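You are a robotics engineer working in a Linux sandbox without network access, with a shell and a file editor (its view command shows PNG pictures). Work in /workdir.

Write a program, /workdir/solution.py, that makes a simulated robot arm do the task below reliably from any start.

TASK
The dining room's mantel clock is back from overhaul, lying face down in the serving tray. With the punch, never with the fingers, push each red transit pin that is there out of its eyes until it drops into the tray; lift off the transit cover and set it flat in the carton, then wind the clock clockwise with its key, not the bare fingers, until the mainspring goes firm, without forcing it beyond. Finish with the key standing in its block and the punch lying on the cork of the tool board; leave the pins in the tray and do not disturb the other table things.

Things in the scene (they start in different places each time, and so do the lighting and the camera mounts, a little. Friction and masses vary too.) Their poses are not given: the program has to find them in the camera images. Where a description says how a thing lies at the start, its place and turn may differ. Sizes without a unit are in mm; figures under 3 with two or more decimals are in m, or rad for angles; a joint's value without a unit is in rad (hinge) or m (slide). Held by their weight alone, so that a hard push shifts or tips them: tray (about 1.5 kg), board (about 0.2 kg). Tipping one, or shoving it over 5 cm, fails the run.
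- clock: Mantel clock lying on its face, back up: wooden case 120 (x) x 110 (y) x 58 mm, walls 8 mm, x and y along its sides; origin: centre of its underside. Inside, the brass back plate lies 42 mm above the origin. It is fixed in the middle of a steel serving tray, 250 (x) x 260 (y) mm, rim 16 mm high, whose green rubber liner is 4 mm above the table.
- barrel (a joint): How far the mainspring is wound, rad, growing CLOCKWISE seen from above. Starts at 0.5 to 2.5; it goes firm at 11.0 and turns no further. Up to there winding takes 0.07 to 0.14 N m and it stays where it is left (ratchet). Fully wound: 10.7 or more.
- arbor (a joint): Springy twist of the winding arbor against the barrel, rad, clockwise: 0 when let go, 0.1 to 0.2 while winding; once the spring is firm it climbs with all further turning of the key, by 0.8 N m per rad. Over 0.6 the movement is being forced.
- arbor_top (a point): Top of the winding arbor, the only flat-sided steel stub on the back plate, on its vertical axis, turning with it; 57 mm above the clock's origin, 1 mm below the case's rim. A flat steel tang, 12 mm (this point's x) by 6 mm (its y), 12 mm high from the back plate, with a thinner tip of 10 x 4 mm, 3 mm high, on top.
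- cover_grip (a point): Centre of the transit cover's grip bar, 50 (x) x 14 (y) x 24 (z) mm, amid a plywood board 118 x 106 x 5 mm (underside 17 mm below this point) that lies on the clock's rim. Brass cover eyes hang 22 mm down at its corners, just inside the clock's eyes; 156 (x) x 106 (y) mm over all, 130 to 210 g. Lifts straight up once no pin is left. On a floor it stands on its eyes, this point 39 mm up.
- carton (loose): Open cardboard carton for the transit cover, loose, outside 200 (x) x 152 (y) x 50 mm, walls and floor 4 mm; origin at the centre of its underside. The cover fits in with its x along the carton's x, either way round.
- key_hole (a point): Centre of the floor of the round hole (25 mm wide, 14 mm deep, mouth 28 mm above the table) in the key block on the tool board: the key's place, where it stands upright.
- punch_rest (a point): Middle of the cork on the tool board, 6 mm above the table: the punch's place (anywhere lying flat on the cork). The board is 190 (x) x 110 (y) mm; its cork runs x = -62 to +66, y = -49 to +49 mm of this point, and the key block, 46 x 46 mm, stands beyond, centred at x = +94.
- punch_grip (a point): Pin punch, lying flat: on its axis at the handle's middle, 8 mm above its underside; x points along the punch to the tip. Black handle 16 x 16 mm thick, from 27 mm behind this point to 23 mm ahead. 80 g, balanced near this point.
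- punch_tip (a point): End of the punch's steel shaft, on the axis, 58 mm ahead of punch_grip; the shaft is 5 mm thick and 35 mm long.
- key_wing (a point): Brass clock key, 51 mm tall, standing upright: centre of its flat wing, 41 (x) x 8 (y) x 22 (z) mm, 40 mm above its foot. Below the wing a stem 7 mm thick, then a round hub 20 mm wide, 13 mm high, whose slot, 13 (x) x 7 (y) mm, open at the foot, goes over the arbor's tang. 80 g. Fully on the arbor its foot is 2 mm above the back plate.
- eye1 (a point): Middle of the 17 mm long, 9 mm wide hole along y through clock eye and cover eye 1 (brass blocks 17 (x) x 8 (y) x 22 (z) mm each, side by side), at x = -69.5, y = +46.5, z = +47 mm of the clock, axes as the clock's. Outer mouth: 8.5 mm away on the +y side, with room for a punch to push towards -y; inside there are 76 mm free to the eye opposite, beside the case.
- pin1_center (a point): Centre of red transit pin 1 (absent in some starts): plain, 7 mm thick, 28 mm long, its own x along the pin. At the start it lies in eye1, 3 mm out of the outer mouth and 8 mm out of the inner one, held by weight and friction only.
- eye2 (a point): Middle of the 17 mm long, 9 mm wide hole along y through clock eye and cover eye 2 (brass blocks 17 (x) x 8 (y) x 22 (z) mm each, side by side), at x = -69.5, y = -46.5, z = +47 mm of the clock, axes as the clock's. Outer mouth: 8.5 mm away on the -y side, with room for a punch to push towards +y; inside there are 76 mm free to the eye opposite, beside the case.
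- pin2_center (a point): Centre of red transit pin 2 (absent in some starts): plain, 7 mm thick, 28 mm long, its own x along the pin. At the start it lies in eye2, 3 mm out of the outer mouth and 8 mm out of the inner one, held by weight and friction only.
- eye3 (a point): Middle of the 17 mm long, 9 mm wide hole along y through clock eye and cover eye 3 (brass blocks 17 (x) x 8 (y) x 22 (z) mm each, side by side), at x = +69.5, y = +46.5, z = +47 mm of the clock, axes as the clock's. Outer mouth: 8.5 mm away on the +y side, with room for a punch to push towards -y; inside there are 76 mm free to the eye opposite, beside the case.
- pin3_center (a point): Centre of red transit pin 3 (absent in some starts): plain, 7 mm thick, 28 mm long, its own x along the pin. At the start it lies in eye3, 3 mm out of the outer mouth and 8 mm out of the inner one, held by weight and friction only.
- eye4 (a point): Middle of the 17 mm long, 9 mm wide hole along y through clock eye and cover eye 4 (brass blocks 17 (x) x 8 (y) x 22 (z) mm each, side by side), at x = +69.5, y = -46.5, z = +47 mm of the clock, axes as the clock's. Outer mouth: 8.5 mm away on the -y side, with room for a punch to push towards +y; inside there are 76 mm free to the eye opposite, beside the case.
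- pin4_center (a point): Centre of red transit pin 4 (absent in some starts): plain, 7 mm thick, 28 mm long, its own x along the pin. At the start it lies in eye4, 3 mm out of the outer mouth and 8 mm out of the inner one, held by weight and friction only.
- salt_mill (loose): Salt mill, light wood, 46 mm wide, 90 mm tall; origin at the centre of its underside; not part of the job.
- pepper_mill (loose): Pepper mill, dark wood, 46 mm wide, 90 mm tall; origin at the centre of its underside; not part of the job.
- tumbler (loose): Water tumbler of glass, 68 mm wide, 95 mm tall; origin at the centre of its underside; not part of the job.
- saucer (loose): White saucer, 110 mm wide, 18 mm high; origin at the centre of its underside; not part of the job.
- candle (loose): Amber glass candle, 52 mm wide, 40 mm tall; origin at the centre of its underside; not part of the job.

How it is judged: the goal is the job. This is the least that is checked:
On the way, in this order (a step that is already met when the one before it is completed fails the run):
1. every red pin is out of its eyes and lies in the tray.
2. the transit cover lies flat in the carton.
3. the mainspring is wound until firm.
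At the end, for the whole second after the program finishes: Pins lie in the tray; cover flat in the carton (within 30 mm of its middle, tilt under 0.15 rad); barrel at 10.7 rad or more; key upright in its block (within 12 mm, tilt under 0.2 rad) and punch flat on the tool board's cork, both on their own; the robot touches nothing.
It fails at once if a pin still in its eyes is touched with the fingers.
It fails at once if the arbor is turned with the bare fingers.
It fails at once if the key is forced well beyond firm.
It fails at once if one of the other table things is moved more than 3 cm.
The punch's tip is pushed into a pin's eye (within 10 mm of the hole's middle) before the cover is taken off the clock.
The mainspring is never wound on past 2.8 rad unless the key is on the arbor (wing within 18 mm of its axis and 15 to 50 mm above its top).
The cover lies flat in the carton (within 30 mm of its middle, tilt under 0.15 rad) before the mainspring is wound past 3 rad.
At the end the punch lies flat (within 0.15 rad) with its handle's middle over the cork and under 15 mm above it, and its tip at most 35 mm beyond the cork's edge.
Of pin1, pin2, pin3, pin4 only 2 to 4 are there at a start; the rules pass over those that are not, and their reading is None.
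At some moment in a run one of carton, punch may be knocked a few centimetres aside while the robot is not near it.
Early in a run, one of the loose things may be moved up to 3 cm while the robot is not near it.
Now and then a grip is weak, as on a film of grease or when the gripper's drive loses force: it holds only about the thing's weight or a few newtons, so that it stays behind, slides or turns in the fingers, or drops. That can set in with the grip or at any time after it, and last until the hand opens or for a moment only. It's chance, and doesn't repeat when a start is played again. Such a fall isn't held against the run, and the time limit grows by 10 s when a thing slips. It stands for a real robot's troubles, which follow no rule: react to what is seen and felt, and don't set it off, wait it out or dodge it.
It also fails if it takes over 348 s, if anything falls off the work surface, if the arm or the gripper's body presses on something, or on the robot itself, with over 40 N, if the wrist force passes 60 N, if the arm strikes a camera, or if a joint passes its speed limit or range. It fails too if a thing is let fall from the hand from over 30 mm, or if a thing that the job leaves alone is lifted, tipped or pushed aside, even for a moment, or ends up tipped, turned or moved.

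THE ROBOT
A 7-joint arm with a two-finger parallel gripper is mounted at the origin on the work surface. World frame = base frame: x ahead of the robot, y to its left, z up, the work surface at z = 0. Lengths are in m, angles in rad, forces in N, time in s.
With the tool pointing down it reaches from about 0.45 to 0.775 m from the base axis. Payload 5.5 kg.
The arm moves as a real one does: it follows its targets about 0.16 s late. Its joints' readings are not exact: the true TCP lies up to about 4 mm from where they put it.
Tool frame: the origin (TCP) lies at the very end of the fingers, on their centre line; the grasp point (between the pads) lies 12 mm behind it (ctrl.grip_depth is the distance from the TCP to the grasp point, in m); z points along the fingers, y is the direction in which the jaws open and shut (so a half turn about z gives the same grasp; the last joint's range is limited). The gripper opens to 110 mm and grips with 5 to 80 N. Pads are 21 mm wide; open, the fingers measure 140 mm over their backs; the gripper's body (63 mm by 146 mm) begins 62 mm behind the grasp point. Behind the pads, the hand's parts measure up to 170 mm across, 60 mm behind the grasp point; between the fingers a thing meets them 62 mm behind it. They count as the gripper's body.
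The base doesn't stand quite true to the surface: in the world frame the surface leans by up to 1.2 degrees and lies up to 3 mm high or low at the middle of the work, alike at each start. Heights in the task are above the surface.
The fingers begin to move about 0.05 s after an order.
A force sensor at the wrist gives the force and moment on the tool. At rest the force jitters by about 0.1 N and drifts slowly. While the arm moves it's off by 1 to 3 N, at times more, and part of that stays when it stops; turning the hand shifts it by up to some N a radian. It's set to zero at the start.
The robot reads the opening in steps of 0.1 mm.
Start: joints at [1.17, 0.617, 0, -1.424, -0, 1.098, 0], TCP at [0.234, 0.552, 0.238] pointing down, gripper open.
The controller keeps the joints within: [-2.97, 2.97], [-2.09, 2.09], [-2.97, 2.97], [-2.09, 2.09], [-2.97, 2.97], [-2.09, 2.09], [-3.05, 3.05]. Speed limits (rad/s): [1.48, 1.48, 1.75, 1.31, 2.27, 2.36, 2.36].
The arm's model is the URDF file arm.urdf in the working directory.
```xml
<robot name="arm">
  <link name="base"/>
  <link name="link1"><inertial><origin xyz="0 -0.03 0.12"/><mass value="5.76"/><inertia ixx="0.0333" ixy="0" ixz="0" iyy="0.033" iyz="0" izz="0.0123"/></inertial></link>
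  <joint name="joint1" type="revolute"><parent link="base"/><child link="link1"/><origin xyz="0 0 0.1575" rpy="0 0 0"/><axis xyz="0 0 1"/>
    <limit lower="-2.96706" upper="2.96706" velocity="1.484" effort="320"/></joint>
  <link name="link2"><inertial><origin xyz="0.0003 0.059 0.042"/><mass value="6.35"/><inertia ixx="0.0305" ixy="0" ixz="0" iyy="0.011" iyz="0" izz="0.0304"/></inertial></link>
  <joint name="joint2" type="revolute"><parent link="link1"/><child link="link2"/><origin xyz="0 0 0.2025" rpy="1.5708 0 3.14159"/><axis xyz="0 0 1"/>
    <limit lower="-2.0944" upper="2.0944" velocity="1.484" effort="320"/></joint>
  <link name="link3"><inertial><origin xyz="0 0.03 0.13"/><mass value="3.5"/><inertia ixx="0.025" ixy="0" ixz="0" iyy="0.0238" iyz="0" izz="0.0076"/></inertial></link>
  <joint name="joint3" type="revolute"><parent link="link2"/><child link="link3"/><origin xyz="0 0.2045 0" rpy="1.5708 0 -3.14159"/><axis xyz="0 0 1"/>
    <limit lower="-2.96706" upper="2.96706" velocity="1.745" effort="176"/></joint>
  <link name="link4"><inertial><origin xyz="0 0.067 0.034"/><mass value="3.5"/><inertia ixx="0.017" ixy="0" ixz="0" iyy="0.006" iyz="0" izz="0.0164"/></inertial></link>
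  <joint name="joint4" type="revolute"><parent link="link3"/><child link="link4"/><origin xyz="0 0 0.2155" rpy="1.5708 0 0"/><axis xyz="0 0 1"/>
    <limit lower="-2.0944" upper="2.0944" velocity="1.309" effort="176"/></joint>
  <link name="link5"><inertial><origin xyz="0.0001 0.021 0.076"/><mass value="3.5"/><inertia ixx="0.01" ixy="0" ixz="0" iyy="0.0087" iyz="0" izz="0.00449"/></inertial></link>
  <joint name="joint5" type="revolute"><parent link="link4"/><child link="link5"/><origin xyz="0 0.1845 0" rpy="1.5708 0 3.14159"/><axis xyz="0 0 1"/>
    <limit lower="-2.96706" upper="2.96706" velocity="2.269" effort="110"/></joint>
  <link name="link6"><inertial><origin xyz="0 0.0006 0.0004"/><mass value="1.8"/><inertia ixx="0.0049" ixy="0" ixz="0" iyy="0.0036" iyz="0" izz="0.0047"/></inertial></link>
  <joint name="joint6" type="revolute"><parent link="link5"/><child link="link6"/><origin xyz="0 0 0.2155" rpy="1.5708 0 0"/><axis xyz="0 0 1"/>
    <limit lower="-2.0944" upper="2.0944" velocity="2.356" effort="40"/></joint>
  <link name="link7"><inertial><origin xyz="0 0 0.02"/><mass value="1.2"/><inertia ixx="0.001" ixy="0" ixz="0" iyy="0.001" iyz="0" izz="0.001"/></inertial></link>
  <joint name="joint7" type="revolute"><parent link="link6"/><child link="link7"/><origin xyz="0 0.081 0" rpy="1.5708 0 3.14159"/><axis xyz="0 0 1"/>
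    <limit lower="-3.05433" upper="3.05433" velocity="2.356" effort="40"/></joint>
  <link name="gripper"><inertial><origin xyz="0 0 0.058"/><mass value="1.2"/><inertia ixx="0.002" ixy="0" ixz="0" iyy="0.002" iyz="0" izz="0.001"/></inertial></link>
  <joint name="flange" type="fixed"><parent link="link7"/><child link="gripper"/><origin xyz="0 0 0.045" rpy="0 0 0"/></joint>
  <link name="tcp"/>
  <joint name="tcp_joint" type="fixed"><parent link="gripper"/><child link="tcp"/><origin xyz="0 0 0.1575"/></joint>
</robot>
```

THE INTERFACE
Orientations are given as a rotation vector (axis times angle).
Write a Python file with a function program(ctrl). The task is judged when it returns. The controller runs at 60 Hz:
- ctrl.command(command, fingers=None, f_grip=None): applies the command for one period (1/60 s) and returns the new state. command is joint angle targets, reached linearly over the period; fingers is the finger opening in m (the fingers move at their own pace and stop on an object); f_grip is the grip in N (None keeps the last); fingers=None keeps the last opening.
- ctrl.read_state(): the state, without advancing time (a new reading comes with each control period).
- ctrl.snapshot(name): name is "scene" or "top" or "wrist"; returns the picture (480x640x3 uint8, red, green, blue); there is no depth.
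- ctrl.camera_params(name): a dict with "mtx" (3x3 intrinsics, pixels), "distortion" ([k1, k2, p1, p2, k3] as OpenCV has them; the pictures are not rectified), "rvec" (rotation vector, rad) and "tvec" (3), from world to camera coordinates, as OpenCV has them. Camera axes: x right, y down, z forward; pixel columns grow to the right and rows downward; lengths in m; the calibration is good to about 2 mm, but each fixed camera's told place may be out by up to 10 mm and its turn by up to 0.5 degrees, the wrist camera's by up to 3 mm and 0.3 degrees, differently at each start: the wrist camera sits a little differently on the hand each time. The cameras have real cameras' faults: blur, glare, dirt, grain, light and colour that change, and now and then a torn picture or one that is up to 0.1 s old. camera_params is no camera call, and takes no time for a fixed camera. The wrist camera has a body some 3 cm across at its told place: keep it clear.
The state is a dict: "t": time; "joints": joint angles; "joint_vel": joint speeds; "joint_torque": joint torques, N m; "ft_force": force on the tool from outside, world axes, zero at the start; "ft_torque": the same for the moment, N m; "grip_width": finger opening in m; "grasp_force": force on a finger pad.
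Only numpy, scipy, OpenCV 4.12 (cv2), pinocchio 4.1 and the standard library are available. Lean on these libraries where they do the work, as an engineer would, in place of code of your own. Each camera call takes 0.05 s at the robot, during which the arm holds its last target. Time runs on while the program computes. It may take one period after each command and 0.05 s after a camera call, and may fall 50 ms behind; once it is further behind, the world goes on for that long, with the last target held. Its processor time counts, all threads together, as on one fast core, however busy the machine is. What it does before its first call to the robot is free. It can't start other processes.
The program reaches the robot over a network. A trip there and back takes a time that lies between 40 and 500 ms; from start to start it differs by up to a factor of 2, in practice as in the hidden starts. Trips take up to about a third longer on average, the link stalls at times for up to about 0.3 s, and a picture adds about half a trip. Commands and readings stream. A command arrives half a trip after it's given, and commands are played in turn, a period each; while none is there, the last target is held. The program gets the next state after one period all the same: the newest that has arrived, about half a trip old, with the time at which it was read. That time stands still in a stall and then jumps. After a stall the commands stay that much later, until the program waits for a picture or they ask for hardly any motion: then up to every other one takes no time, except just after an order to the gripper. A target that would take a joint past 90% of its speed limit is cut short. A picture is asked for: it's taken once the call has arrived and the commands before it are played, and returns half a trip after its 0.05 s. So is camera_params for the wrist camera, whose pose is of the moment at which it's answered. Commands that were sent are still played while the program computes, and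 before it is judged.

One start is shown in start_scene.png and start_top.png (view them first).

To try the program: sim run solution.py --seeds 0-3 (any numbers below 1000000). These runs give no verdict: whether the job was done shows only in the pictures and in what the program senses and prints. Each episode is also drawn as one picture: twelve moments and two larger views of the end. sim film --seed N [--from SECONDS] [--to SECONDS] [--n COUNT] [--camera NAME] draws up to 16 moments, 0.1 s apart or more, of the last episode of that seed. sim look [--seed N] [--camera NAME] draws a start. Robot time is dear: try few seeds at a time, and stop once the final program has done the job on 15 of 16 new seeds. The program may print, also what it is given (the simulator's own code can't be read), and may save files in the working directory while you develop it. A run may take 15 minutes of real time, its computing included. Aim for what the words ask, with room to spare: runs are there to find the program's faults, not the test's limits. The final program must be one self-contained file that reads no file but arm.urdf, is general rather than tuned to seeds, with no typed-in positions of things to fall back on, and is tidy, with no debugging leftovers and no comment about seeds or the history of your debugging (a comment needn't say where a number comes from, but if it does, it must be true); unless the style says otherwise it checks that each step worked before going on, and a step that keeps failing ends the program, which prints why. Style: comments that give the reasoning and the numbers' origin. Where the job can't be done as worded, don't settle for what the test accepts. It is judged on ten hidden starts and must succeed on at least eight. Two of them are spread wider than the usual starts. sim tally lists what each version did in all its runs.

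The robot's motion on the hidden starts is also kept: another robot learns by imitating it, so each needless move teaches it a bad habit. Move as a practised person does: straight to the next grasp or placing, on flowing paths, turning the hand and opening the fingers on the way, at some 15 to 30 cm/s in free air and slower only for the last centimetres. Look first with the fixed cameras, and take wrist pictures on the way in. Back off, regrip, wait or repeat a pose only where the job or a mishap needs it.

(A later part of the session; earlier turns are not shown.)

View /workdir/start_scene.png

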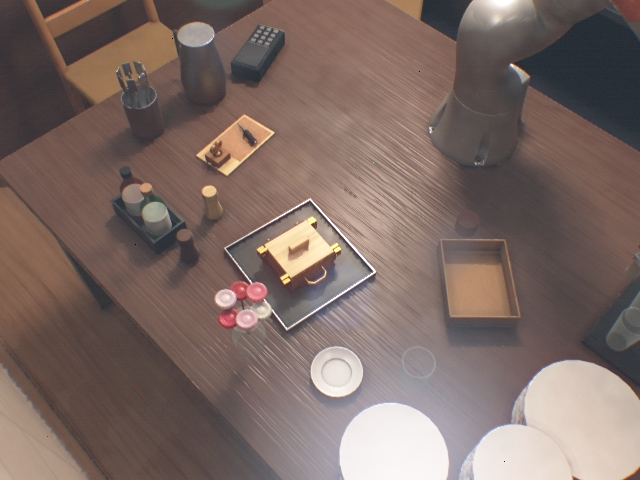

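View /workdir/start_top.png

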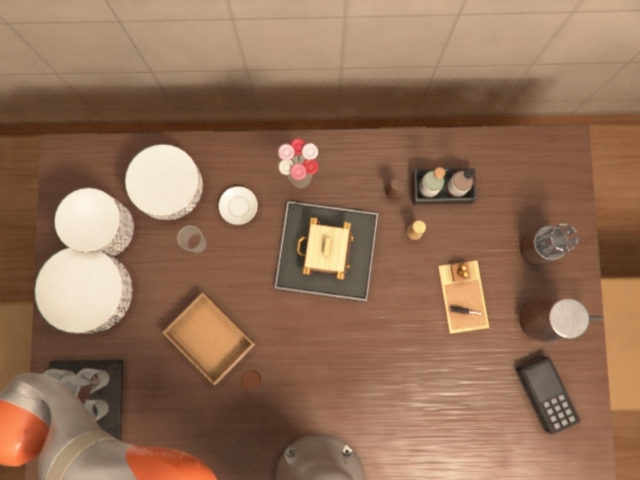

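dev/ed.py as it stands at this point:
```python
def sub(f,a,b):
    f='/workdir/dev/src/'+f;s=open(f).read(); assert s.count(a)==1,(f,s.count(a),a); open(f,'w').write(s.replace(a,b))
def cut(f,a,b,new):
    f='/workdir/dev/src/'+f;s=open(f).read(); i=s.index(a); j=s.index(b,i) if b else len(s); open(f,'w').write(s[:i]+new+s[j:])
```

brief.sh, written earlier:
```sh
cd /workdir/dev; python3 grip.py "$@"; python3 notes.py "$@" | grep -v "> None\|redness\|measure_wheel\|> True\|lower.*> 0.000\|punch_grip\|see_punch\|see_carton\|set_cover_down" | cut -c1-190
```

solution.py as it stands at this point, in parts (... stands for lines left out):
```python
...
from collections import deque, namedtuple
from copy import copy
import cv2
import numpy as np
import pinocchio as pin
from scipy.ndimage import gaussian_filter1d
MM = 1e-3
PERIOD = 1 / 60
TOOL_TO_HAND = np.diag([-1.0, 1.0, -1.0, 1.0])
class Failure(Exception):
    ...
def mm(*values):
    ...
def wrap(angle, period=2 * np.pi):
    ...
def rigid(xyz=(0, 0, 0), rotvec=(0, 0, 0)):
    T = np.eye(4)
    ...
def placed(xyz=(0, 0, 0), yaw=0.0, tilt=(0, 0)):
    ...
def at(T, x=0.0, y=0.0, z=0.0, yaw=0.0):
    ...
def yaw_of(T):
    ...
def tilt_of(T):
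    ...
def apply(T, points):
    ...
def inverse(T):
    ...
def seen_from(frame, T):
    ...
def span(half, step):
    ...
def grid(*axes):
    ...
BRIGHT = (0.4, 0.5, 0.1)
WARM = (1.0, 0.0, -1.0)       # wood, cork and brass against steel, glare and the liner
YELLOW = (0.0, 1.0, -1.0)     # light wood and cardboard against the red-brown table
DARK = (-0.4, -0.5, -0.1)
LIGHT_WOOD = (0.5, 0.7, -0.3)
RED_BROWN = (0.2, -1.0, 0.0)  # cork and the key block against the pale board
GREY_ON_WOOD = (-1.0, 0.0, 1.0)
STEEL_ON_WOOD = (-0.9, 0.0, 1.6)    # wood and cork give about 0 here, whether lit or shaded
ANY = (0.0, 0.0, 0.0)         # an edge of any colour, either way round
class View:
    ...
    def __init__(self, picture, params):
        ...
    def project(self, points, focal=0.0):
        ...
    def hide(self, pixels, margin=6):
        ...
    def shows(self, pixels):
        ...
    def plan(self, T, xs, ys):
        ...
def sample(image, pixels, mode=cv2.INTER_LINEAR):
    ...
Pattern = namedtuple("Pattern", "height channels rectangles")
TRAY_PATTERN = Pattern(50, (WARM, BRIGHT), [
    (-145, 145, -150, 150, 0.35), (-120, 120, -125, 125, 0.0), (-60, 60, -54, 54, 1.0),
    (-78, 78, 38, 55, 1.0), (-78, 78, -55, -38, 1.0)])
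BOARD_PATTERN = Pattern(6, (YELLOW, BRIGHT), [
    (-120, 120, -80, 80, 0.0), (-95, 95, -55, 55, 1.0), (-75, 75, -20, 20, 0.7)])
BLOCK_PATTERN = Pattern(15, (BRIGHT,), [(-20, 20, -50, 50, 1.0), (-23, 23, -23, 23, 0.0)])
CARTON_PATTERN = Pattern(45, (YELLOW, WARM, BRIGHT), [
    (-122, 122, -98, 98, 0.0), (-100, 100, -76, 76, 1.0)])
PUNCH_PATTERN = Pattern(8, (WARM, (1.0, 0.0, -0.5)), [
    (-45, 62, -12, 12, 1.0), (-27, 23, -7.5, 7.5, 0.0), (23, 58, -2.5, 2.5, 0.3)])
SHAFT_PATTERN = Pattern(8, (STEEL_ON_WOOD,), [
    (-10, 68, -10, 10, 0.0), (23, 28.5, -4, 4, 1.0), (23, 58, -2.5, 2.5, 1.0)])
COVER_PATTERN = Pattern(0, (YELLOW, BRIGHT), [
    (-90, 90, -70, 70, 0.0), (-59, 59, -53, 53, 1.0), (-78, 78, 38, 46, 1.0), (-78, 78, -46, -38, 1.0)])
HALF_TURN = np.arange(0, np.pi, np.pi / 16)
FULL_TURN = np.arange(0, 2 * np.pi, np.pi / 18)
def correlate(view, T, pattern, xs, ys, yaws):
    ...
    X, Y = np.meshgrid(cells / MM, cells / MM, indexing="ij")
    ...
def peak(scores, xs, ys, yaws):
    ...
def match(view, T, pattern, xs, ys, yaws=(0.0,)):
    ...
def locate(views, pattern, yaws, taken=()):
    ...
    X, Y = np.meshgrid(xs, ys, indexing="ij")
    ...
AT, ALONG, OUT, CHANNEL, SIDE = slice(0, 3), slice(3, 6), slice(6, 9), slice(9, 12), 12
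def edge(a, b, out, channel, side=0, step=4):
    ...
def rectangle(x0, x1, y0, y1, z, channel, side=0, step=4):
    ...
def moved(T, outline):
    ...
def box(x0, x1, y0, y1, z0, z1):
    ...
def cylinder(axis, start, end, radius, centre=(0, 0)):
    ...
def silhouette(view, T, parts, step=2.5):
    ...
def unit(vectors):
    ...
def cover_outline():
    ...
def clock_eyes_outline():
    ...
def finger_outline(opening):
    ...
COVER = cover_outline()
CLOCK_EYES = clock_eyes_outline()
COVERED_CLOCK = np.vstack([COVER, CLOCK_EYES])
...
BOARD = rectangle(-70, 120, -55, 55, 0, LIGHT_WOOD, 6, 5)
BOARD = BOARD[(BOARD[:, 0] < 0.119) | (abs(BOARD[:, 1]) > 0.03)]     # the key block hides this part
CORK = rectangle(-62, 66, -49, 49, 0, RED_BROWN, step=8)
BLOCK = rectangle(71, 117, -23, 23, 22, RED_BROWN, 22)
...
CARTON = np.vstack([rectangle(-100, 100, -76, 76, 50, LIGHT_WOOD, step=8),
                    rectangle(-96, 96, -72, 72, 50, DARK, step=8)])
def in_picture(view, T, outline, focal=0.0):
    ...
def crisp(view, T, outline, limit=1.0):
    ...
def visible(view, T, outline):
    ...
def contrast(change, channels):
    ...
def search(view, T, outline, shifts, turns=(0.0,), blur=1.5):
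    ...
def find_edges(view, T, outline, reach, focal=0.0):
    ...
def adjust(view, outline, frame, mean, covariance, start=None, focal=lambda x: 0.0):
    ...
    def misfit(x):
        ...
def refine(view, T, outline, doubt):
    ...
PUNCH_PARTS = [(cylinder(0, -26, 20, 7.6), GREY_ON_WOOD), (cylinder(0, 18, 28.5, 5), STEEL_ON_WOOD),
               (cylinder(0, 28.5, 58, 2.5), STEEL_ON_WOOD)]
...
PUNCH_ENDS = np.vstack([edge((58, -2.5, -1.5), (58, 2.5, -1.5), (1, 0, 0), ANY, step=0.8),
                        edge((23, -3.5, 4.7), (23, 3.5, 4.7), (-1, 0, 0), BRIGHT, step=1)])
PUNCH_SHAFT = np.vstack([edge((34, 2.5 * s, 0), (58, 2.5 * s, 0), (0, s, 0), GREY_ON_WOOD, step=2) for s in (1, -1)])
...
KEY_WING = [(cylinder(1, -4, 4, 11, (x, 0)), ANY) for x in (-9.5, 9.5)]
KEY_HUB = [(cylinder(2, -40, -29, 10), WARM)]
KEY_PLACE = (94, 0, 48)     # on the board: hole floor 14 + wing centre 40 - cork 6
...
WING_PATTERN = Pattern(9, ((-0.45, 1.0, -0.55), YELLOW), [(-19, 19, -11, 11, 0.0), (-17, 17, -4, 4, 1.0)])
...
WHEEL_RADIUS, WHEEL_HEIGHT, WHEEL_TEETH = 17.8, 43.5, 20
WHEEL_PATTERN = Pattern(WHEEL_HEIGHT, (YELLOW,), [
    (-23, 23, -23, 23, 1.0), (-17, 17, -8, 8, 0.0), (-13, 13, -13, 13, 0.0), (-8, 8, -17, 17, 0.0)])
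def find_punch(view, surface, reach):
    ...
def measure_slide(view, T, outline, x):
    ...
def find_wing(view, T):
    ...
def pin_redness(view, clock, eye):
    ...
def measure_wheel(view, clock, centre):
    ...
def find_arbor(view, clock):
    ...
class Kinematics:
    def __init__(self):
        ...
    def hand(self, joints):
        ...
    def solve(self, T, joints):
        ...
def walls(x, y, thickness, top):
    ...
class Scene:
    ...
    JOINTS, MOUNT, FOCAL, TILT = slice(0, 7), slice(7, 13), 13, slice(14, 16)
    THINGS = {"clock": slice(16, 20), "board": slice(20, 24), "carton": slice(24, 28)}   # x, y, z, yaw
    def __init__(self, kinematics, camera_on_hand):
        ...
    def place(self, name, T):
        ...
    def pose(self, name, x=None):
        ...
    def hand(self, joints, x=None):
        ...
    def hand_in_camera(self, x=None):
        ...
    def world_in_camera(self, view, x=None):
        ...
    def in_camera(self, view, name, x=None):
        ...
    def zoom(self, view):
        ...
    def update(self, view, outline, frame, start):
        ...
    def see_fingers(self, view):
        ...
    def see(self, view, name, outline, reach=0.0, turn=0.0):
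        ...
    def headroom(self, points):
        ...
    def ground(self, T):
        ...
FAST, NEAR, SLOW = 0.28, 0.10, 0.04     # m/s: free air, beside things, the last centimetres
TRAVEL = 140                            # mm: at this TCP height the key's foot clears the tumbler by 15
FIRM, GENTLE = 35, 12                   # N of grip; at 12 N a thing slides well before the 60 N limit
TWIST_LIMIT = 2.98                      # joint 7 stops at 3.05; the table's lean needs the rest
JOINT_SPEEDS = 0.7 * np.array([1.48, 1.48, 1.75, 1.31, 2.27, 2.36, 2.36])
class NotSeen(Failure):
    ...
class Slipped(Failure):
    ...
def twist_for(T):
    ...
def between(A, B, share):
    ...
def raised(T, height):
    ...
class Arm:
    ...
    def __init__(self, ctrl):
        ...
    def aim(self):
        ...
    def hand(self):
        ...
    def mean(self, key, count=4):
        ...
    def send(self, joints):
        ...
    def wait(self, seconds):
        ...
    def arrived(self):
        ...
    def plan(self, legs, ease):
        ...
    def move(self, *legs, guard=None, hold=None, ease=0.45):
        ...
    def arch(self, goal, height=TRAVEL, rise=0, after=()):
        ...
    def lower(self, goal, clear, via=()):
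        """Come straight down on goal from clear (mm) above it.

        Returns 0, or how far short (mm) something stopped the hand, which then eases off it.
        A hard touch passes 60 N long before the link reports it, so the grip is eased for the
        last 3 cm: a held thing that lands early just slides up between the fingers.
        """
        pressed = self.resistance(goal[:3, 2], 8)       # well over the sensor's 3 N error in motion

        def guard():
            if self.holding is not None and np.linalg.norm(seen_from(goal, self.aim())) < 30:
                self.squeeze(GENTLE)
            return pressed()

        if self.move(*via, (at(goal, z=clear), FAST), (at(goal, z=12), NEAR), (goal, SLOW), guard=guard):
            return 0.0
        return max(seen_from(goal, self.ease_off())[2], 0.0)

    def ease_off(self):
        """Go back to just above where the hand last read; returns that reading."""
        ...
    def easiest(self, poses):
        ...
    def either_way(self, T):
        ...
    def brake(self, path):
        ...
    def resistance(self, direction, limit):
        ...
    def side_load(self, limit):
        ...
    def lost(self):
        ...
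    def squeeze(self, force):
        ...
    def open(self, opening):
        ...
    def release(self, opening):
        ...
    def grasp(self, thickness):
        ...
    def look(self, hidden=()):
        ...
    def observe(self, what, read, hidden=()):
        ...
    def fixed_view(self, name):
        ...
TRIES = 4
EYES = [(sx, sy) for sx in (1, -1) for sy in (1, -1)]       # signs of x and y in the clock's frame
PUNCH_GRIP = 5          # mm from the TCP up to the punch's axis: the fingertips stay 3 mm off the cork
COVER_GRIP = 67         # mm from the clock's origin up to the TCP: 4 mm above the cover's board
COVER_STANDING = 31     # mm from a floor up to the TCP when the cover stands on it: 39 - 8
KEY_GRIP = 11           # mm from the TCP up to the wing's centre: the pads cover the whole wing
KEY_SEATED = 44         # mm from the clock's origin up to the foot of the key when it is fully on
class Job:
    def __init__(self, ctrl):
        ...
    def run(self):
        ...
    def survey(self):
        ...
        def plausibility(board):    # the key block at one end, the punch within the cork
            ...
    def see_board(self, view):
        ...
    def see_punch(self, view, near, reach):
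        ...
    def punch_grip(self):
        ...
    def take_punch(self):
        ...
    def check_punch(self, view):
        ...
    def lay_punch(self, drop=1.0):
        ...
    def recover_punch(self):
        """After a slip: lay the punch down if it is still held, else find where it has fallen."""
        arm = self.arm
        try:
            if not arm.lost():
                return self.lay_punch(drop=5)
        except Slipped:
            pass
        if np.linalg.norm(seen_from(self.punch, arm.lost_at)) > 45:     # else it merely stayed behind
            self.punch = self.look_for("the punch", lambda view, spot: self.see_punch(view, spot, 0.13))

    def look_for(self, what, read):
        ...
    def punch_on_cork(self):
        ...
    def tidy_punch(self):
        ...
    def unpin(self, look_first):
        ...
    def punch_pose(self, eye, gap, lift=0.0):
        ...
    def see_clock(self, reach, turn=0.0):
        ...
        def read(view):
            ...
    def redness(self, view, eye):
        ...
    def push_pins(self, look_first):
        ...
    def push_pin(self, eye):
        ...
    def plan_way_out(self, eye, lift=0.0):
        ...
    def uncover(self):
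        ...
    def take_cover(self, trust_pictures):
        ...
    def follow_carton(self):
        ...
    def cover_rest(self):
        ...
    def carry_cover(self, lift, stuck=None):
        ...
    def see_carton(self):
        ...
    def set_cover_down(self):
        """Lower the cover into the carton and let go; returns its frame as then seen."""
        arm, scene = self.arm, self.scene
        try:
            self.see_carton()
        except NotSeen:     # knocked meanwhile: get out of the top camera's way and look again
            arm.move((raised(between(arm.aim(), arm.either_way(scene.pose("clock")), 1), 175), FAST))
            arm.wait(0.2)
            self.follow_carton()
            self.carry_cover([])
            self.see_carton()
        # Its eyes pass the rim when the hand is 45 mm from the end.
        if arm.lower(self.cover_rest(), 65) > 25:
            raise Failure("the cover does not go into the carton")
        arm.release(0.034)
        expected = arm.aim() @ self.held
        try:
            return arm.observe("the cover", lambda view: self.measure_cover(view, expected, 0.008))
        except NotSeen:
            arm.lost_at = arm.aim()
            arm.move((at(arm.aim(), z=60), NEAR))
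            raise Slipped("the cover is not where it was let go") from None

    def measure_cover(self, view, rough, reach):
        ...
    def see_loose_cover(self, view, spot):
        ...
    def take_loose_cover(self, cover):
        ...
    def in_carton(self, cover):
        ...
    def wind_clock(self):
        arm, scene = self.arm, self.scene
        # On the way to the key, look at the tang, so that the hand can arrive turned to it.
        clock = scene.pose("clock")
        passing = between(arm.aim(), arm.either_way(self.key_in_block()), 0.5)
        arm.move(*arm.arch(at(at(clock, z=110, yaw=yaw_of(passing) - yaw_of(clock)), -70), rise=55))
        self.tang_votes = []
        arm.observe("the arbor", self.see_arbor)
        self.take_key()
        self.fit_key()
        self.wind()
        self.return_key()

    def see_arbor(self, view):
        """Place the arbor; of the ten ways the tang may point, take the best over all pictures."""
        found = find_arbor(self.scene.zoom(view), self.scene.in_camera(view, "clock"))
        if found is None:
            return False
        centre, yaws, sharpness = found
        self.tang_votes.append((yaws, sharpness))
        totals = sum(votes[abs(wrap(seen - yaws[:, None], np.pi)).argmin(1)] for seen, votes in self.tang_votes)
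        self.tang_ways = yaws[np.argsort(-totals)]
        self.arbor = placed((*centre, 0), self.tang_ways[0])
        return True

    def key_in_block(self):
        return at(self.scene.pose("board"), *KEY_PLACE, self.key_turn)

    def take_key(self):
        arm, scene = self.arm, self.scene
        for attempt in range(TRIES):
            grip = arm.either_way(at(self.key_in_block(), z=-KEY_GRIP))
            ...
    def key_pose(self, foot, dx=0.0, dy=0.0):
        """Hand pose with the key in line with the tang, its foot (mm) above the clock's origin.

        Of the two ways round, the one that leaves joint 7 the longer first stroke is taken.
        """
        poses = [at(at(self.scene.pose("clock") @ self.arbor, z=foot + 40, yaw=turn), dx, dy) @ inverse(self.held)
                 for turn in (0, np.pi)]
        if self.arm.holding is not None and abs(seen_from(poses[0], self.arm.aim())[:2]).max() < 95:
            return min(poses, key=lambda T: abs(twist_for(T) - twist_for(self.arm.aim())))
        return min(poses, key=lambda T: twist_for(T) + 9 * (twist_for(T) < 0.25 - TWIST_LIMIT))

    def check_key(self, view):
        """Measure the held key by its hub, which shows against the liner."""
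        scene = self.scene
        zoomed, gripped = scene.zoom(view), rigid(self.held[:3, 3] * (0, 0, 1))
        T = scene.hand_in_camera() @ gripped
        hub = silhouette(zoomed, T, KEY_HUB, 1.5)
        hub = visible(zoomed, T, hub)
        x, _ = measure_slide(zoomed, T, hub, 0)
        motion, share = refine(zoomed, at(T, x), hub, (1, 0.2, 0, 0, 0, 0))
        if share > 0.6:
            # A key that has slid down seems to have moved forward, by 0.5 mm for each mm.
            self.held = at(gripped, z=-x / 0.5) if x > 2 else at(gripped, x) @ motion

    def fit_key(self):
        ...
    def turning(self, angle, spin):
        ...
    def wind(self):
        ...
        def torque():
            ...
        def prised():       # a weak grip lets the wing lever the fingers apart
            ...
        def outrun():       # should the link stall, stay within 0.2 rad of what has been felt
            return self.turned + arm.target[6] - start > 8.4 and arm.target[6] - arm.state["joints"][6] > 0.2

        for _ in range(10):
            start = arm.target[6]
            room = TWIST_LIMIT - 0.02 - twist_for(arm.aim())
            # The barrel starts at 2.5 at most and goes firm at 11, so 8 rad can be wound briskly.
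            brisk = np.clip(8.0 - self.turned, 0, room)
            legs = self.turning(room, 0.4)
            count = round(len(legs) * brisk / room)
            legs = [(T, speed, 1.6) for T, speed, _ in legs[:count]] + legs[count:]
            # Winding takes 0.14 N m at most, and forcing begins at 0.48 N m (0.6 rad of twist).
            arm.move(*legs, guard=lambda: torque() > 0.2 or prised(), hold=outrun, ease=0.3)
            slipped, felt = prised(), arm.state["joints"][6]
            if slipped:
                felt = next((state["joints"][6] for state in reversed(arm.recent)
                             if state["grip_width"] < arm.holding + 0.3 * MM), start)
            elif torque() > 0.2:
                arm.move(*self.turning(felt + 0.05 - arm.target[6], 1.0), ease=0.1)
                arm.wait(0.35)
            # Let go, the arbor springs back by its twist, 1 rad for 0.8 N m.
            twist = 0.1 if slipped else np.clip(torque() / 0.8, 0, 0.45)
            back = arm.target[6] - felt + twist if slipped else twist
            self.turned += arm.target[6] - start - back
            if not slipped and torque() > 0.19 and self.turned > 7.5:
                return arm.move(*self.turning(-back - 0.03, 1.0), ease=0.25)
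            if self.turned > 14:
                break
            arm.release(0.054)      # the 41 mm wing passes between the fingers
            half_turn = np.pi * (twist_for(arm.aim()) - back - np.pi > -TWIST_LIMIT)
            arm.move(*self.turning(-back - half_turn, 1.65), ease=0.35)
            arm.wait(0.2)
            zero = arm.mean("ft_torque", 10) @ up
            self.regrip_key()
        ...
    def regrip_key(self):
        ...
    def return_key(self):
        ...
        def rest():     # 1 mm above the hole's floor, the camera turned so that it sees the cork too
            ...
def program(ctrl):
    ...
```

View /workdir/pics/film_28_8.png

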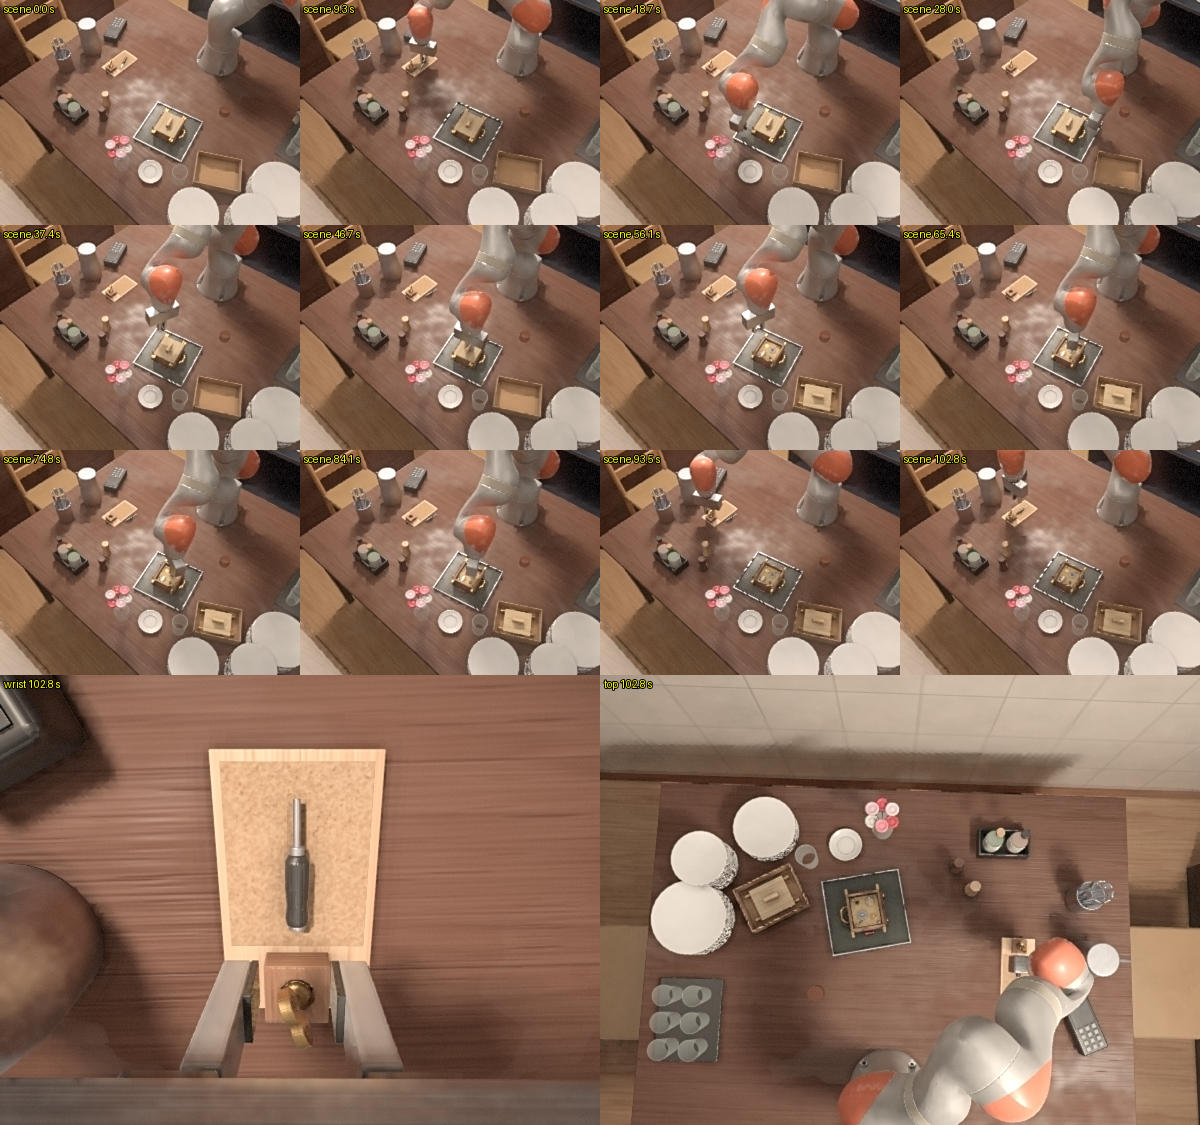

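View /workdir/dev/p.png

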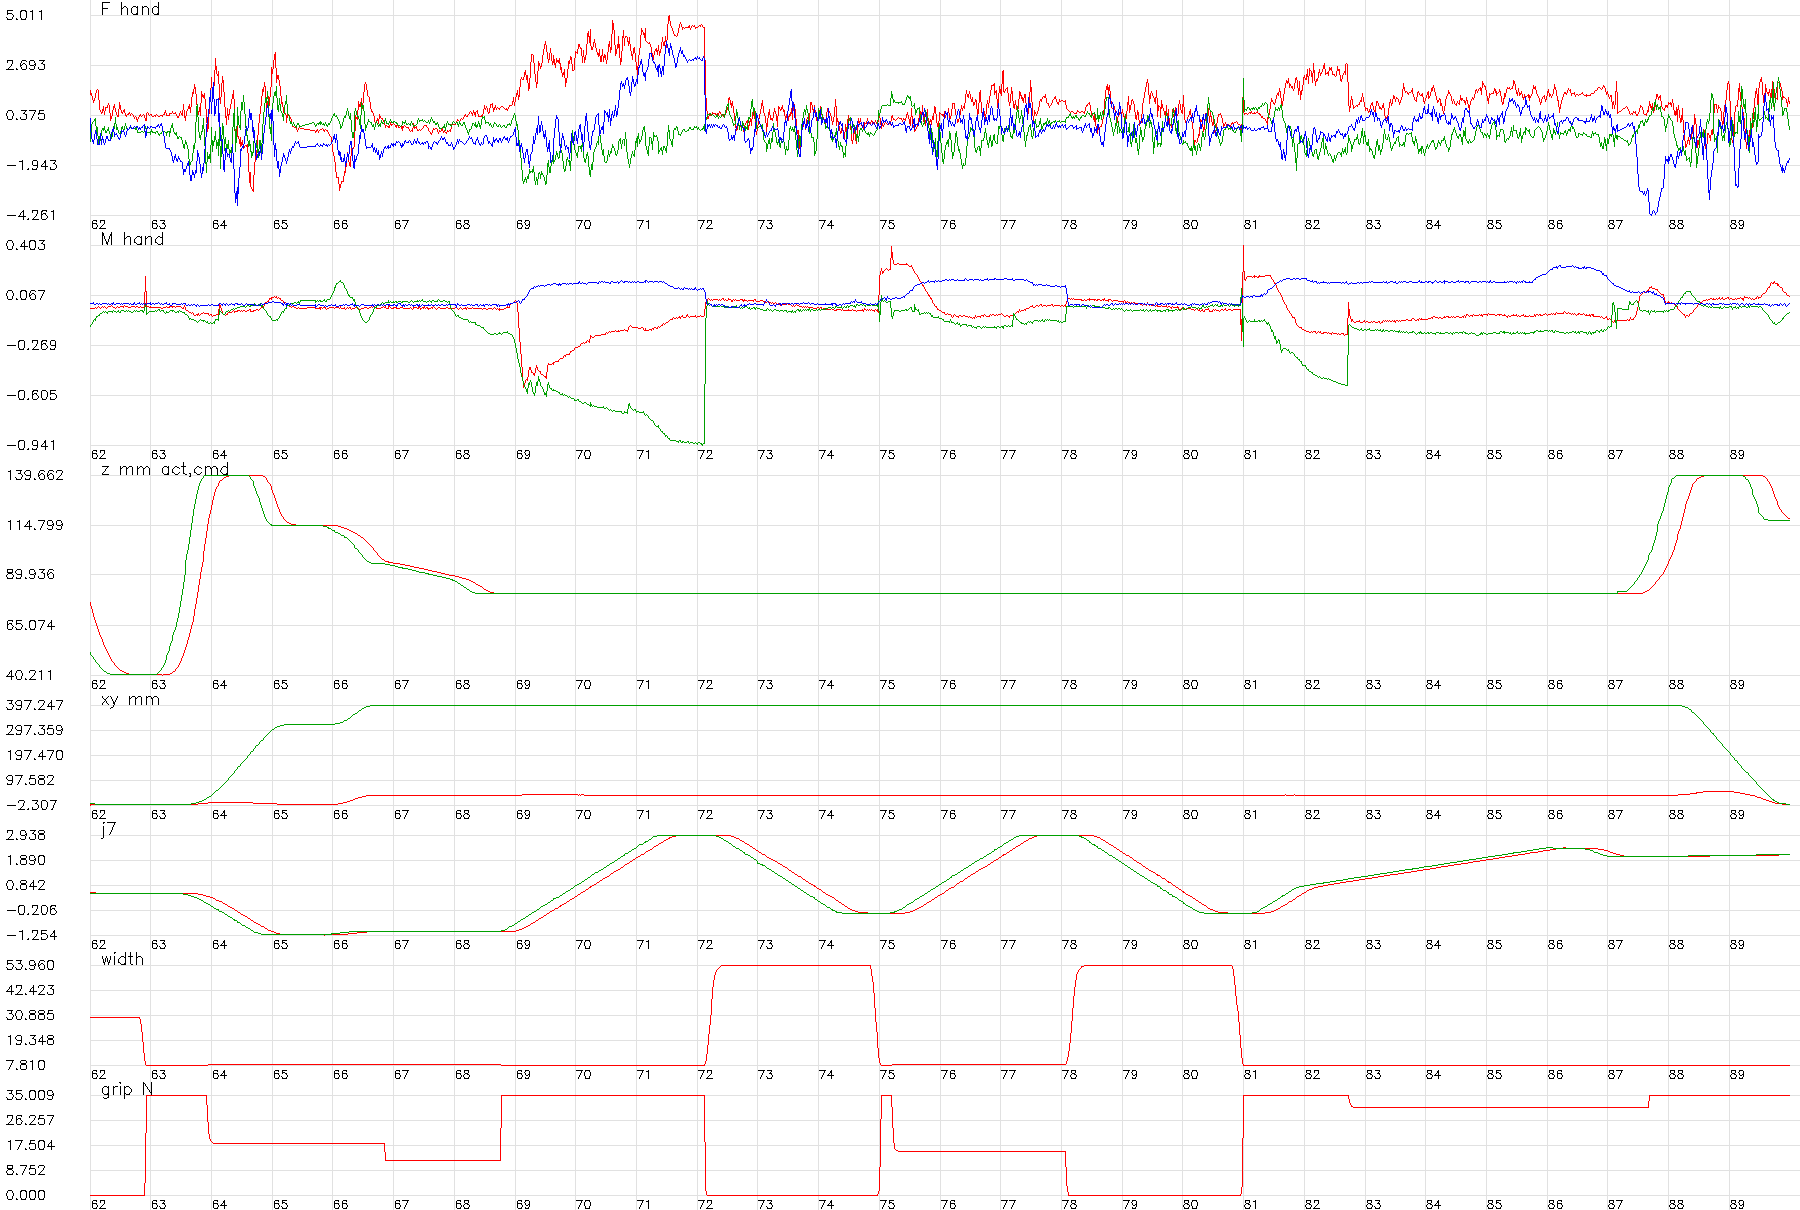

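```bash
cd /workdir/dev; python3 - <<'E'
from ed import *
cut('e_arm.py','        pressed = self.resistance(goal','        if self.move(*via','''        pressed = None

        def guard():
            nonlocal pressed
            distance = np.linalg.norm(seen_from(goal, self.aim()))
            if distance < 30 and self.holding is not None:
                self.squeeze(GENTLE)
            if distance < clear and not pressed:
                pressed = self.resistance(goal[:3, 2], 8)       # well over the sensor's 3 N error in motion
            return pressed and pressed()

''')
cut('f_job.py','        self.tang_ways = yaws','    def key_in_block','''        ways = yaws[np.argsort(-totals)]
        if self.arbor is None:      # of the two ways round, the one that leaves joint 7 the longer stroke
            twists = [twist_for(self.scene.pose("clock") @ placed((*centre, 0), ways[0] + turn)) for turn in (0, np.pi)]
            yaw = ways[0] + np.pi * np.argmin([twist + 9 * (twist < 0.35 - TWIST_LIMIT) for twist in twists])
        else:
            yaw = yaw_of(self.arbor)
        self.tang_ways = yaw + wrap(ways - yaw, np.pi)
        self.arbor = placed((*centre, 0), self.tang_ways[0])
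        return True

''')
cut('f_job.py','        """Hand pose with the key in line','    def check_key','''        """Hand pose with the key in line with the tang, its foot (mm) above the clock's origin."""
        return at(self.scene.pose("clock") @ self.arbor, dx, dy, foot + 40) @ inverse(self.held)

''')
sub('f_job.py','self.tang_votes = []','self.arbor, self.tang_votes = None, []')
sub('f_job.py','-back - 0.03','-back - 0.1')
sub('f_job.py','''            if not arm.lost():
''','''            arm.wait(0.2)
            if arm.state["grip_width"] > 3 * MM:        # held still, if only by the shaft
                arm.holding = arm.state["grip_width"]
''')
E
cat > par.sh <<'E'
#!/bin/bash
cd /workdir; cat dev/src/*.py > solution.py; x=$1; shift
one(){ s=$1; { cat solution.py; [ "$x" != - ] && cat dev/$x; echo "_TAG='$s'"; cat dev/rec.py; } > dev/try_$s.py; sim run dev/try_$s.py --seeds $s > dev/data/out_$s.txt 2>&1; rm dev/try_$s.py; }
for s in "$@"; do one $s & done; wait
for s in "$@"; do grep -v "^1 run\|printed:" dev/data/out_$s.txt | sed 's/(forces smoothed.*limit)//'; done
E
chmod +x par.sh; time ./par.sh - 9 11 18;./par.sh - 21 22 28; bash brief.sh 9 11 18 21 22 28
```

```text
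seed 9: ran (93.71 s, 2.51 s of it while the program computed)
  peaks : {'wrist_N': 13.74, 'joint_speed': 0.7}
    Done: pins in the tray, cover in the carton, clock wound, key and punch put back.
seed 9 drawn, picture: /workdir/pics/film_31_9.png
seed 11: ran (92.19 s, 2.54 s of it while the program computed)
  peaks : {'wrist_N': 24.33, 'joint_speed': 0.7}
    Done: pins in the tray, cover in the carton, clock wound, key and punch put back.
seed 11 drawn, picture: /workdir/pics/film_29_11.png
seed 18: stopped at 36.34 s: the force at the wrist passed 60 N (36.34 s, 1.95 s of it while the program computed)
  peaks : {'wrist_N': 64.6, 'joint_speed': 0.7}
seed 18 drawn, picture: /workdir/pics/film_30_18.png
seed 21: ran (69.81 s, 2.04 s of it while the program computed)
  peaks : {'wrist_N': 19.07, 'joint_speed': 0.7}
    Stopped: the key's wing is not between the fingers
seed 21 drawn, picture: /workdir/pics/film_34_21.png
seed 22: ran (86.93 s, 2.33 s of it while the program computed)
  peaks : {'wrist_N': 4.91, 'joint_speed': 0.7}
    Done: pins in the tray, cover in the carton, clock wound, key and punch put back.
seed 22 drawn, picture: /workdir/pics/film_32_22.png
seed 28: ran (87.8 s, 3.38 s of it while the program computed)
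  peaks : {'wrist_N': 10.29, 'joint_speed': 0.53}
    Stopped: the pins cannot be pushed out
seed 28 drawn, picture: /workdir/pics/film_33_28.png
9 []
11 ['9.9:26.2N/35 w15.9', '9.9:19.7N/35 w15.9', '10.0:11.6N/35 w15.9', '10.0:8.6N/35 w15.9', '10.0:7.0N/35 w15.9', '60.2:22.2N/35 w8.0', '60.2:15.9N/35 w8.0', '60.3:14.3N/35 w8.0']
18 []
21 []
22 []
28 []
==  9
   6.7 find_wing  -> (1.309, 0.345)
   6.7 find_punch 0.080 -> (T[4.9 8.2 8. ] yaw -0.058, 0.528)
  11.6 measure_slide 0 -> (-0.000, 0.610)
  13.4 measure_slide -0.000 -> (-0.100, 0.640)
  17.3 measure_slide -0.000 -> (-0.100, 0.667)
  23.1 measure_slide -0.000 -> (-0.600, 0.718)
  27.0 measure_slide -0.000 -> (-0.500, 0.696)
         low share 0.56 of 70
  45.0 measure_cover 0.008 -> T[464.9 304.8 -23.7] yaw 1.060
  48.2 find_arbor  -> ([-0.0125  0.0119], [0.15 0.47 0.78 1.09 1.41 1.72 2.04 2.35 2.66 2.98], [0.21 0.17 0.21 0.49 1.   0.54 0.12 0.03 0.1  0.14])
  50.6 find_wing  -> (1.152, 0.560)
  55.2 measure_slide 0 -> (0.100, 0.472)
  55.2 find_arbor  -> ([-0.0128  0.0117], [0.15 0.46 0.78 1.09 1.41 1.72 2.04 2.35 2.66 2.98], [0.15 0.13 0.19 0.5  1.   0.52 0.17 0.1  0.13 0.1 ])
         low share 0.66 of 130
  81.5 find_punch 0.110 -> (T[-45.9  32.8   8. ] yaw 3.008, 0.549)
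  83.3 punch_on_cork  -> False
  83.3 punch_on_cork  -> False
  85.6 find_punch 0.080 -> (T[ 0.9 -1.3  8. ] yaw 0.008, 0.456)
  92.0 find_punch 0.050 -> (T[0.4 0.3 8. ] yaw 0.017, 0.519)
==  11
   6.8 find_wing  -> (2.409, 0.656)
         low share 0.56 of 120
   6.8 find_punch 0.080 -> (T[12.3 -1.7  8. ] yaw 0.089, 0.649)
  11.9 measure_slide 0 -> (1.800, 0.594)
  13.8 measure_slide 1.800 -> (1.400, 0.532)
  15.9 measure_slide 1.800 -> (1.400, 0.522)
         low share 0.48 of 44
  15.9 see clock 0.012 0.000 -> False
  16.6 measure_slide 1.800 -> (1.500, 0.527)
         low share 0.55 of 44
  16.6 see clock 0.012 0.000 -> False
  17.3 measure_slide 1.800 -> (1.500, 0.543)
  23.5 measure_slide 1.800 -> (2.100, 0.522)
  25.5 measure_slide 1.800 -> (2.100, 0.524)
         low share 0.49 of 43
  25.5 see clock 0.012 0.000 -> False
  26.2 measure_slide 1.800 -> (2.100, 0.523)
         low share 0.58 of 43
  30.2 measure_slide 1.800 -> (2.200, 0.571)
  32.2 measure_slide 1.800 -> (2.200, 0.615)
         low share 0.48 of 44
  32.2 see clock 0.012 0.000 -> False
  32.9 measure_slide 1.800 -> (2.200, 0.604)
  38.9 lower 60 -> 1.108
  51.1 measure_cover 0.008 -> T[371.  293.8 -22.7] yaw 1.313
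  54.5 find_arbor  -> ([ 0.0119 -0.0121], [0.13 0.45 0.76 1.08 1.39 1.71 2.02 2.33 2.65 2.96], [0.02 0.03 0.09 0.27 0.64 1.   0.65 0.29 0.13 0.05])
  56.7 find_wing  -> (2.409, 0.734)
  61.3 measure_slide 0 -> (-0.100, 0.575)
  61.3 find_arbor  -> ([ 0.0128 -0.0122], [0.13 0.45 0.76 1.08 1.39 1.7  2.02 2.33 2.65 2.96], [0.03 0.02 0.1  0.29 0.61 1.   0.69 0.37 0.16 0.07])
         low share 0.65 of 131
  87.3 find_punch 0.110 -> (T[41.  15.1  8. ] yaw 3.071, 0.659)
  90.6 find_wing  -> (0.000, 0.770)
==  18
   6.8 find_wing  -> (2.199, 0.693)
         low share 0.61 of 127
   6.8 find_punch 0.080 -> (T[-3.2 -9.1  8. ] yaw 0.062, 0.544)
  12.1 measure_slide 0 -> (-0.100, 0.498)
  13.8 measure_slide -0.100 -> (0.100, 0.570)
  19.6 measure_slide -0.100 -> (0.200, 0.675)
         low share 0.65 of 63
==  21
   6.8 find_wing  -> (0.367, 0.636)
   6.8 find_punch 0.080 -> (T[ -7.7 -10.5   8. ] yaw 0.044, 0.649)
  12.4 measure_slide 0 -> (-0.200, 0.577)
  14.2 measure_slide -0.200 -> (-0.300, 0.572)
  18.1 measure_slide -0.200 -> (-0.300, 0.599)
  23.9 measure_slide -0.200 -> (-0.400, 0.504)
  27.9 measure_slide -0.200 -> (-0.500, 0.473)
  46.9 measure_cover 0.008 -> T[414.1 365.8 -21.8] yaw -0.692
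  49.9 find_arbor  -> ([ 0.0122 -0.0112], [0.06 0.37 0.69 1.   1.32 1.63 1.94 2.26 2.57 2.89], [0.03 0.06 0.28 0.56 1.   0.47 0.26 0.14 0.06 0.03])
         low share 0.61 of 126
  52.6 find_wing  -> (0.367, 0.652)
  58.0 measure_slide 0 -> (5.200, 0.570)
         low share 0.68 of 53
  58.0 find_arbor  -> ([ 0.013  -0.0123], [0.06 0.37 0.69 1.   1.32 1.63 1.94 2.26 2.57 2.89], [0.05 0.1  0.26 0.57 1.   0.65 0.36 0.21 0.1  0.06])
  68.3 grasp 0.008 -> False
  68.3 regrip_key RAISED Failure("the key's wing is not between the fingers")
  68.3 wind RAISED Failure("the key's wing is not between the fingers")
  68.3 wind_clock RAISED Failure("the key's wing is not between the fingers")
  68.3 run RAISED Failure("the key's wing is not between the fingers")
==  22
   6.8 find_wing  -> (2.356, 0.763)
   6.8 find_punch 0.080 -> (T[ 9.3 -0.2  8. ] yaw 0.047, 0.674)
  11.8 measure_slide 0 -> (-0.100, 0.598)
         low share 0.58 of 24
  13.5 measure_slide -0.100 -> (0.200, 0.674)
  17.4 measure_slide -0.100 -> (0.200, 0.685)
  23.3 measure_slide -0.100 -> (-0.100, 0.689)
  27.2 measure_slide -0.100 -> (-0.100, 0.655)
  44.9 measure_cover 0.008 -> T[527.1 298.9 -23.7] yaw 2.045
  48.1 find_arbor  -> ([-0.0135  0.0115], [0.14 0.45 0.77 1.08 1.4  1.71 2.02 2.34 2.65 2.97], [0.08 0.04 0.06 0.11 0.23 0.47 1.   0.57 0.39 0.2 ])
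  50.3 find_wing  -> (2.356, 0.722)
  54.8 measure_slide 0 -> (0.600, 0.642)
  54.8 find_arbor  -> ([-0.0135  0.0119], [0.14 0.45 0.77 1.08 1.4  1.71 2.02 2.34 2.65 2.97], [0.04 0.02 0.03 0.07 0.16 0.41 1.   0.42 0.19 0.09])
         low share 0.48 of 122
  82.0 find_punch 0.110 -> (T[15.9 -0.7  8. ] yaw 3.133, 0.553)
  85.4 find_wing  -> (0.000, 0.792)
==  28
   6.8 find_wing  -> (0.052, 0.508)
   6.8 find_punch 0.080 -> (T[  0.8 -13.9   8. ] yaw -0.003, 0.460)
  12.2 measure_slide 0 -> (-1.000, 0.537)
  14.0 measure_slide -1.000 -> (-0.700, 0.381)
  15.5 measure_slide -1.000 -> (-1.100, 0.683)
  17.1 measure_slide -1.000 -> (-1.100, 0.693)
         low share 0.55 of 82
  17.1 see clock 0.012 0.000 -> False
  17.9 measure_slide -1.000 -> (-1.100, 0.705)
  18.9 push_pin RAISED Slipped('the punch does not enter the eye')
  18.9 push_pins RAISED Slipped('the punch does not enter the eye')
         low share 0.68 of 130
  24.2 find_punch 0.080 -> (T[-0.7  0.1  8. ] yaw 0.016, 0.523)
  29.4 measure_slide 0 -> (-0.400, 0.552)
  31.2 measure_slide -0.400 -> (-0.300, 0.677)
  35.0 measure_slide -0.400 -> (0.500, 0.646)
  36.5 measure_slide -0.400 -> (-0.400, 0.664)
         low share 0.41 of 63
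  36.5 see clock 0.012 0.000 -> False
  37.2 measure_slide -0.400 -> (-0.300, 0.657)
  38.7 measure_slide -0.400 -> (-0.300, 0.688)
         low share 0.24 of 68
  38.7 see clock 0.012 0.000 -> False
  39.3 measure_slide -0.400 -> (-0.300, 0.697)
  40.1 push_pin RAISED Slipped('the punch does not enter the eye')
  40.1 push_pins RAISED Slipped('the punch does not enter the eye')
         low share 0.62 of 130
  45.6 find_punch 0.080 -> (T[0.1 2.4 8. ] yaw 0.004, 0.542)
  51.0 measure_slide 0 -> (-0.500, 0.563)
  52.8 measure_slide -0.500 -> (-1.500, 0.490)
  54.3 measure_slide -0.500 -> (-2.800, 0.475)
  54.3 push_pin RAISED Slipped('the punch has moved in the fingers')
  54.3 push_pins RAISED Slipped('the punch has moved in the fingers')
  59.8 find_punch 0.080 -> (T[ 1.7 -0.4  8. ] yaw -0.015, 0.534)
  65.1 measure_slide 0 -> (-0.600, 0.561)
  66.9 measure_slide -0.600 -> (-1.600, 0.511)
  68.3 measure_slide -0.600 -> (-2.600, 0.495)
  68.3 push_pin RAISED Slipped('the punch has moved in the fingers')
  68.3 push_pins RAISED Slipped('the punch has moved in the fingers')
  73.8 find_punch 0.080 -> (T[ 1.6 -0.6  8. ] yaw -0.006, 0.535)
  79.2 measure_slide 0 -> (-0.600, 0.574)
  81.2 measure_slide -0.600 -> (-1.600, 0.471)
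         low share 0.68 of 60
  82.6 measure_slide -0.600 -> (-3.800, 0.477)
  82.6 push_pin RAISED Slipped('the punch has moved in the fingers')
  82.6 push_pins RAISED Slipped('the punch has moved in the fingers')
  86.3 unpin RAISED Failure('the pins cannot be pushed out')
  86.3 run RAISED Failure('the pins cannot be pushed out')

real	1m48.744s
user	0m0.133s
sys	0m0.017s
```

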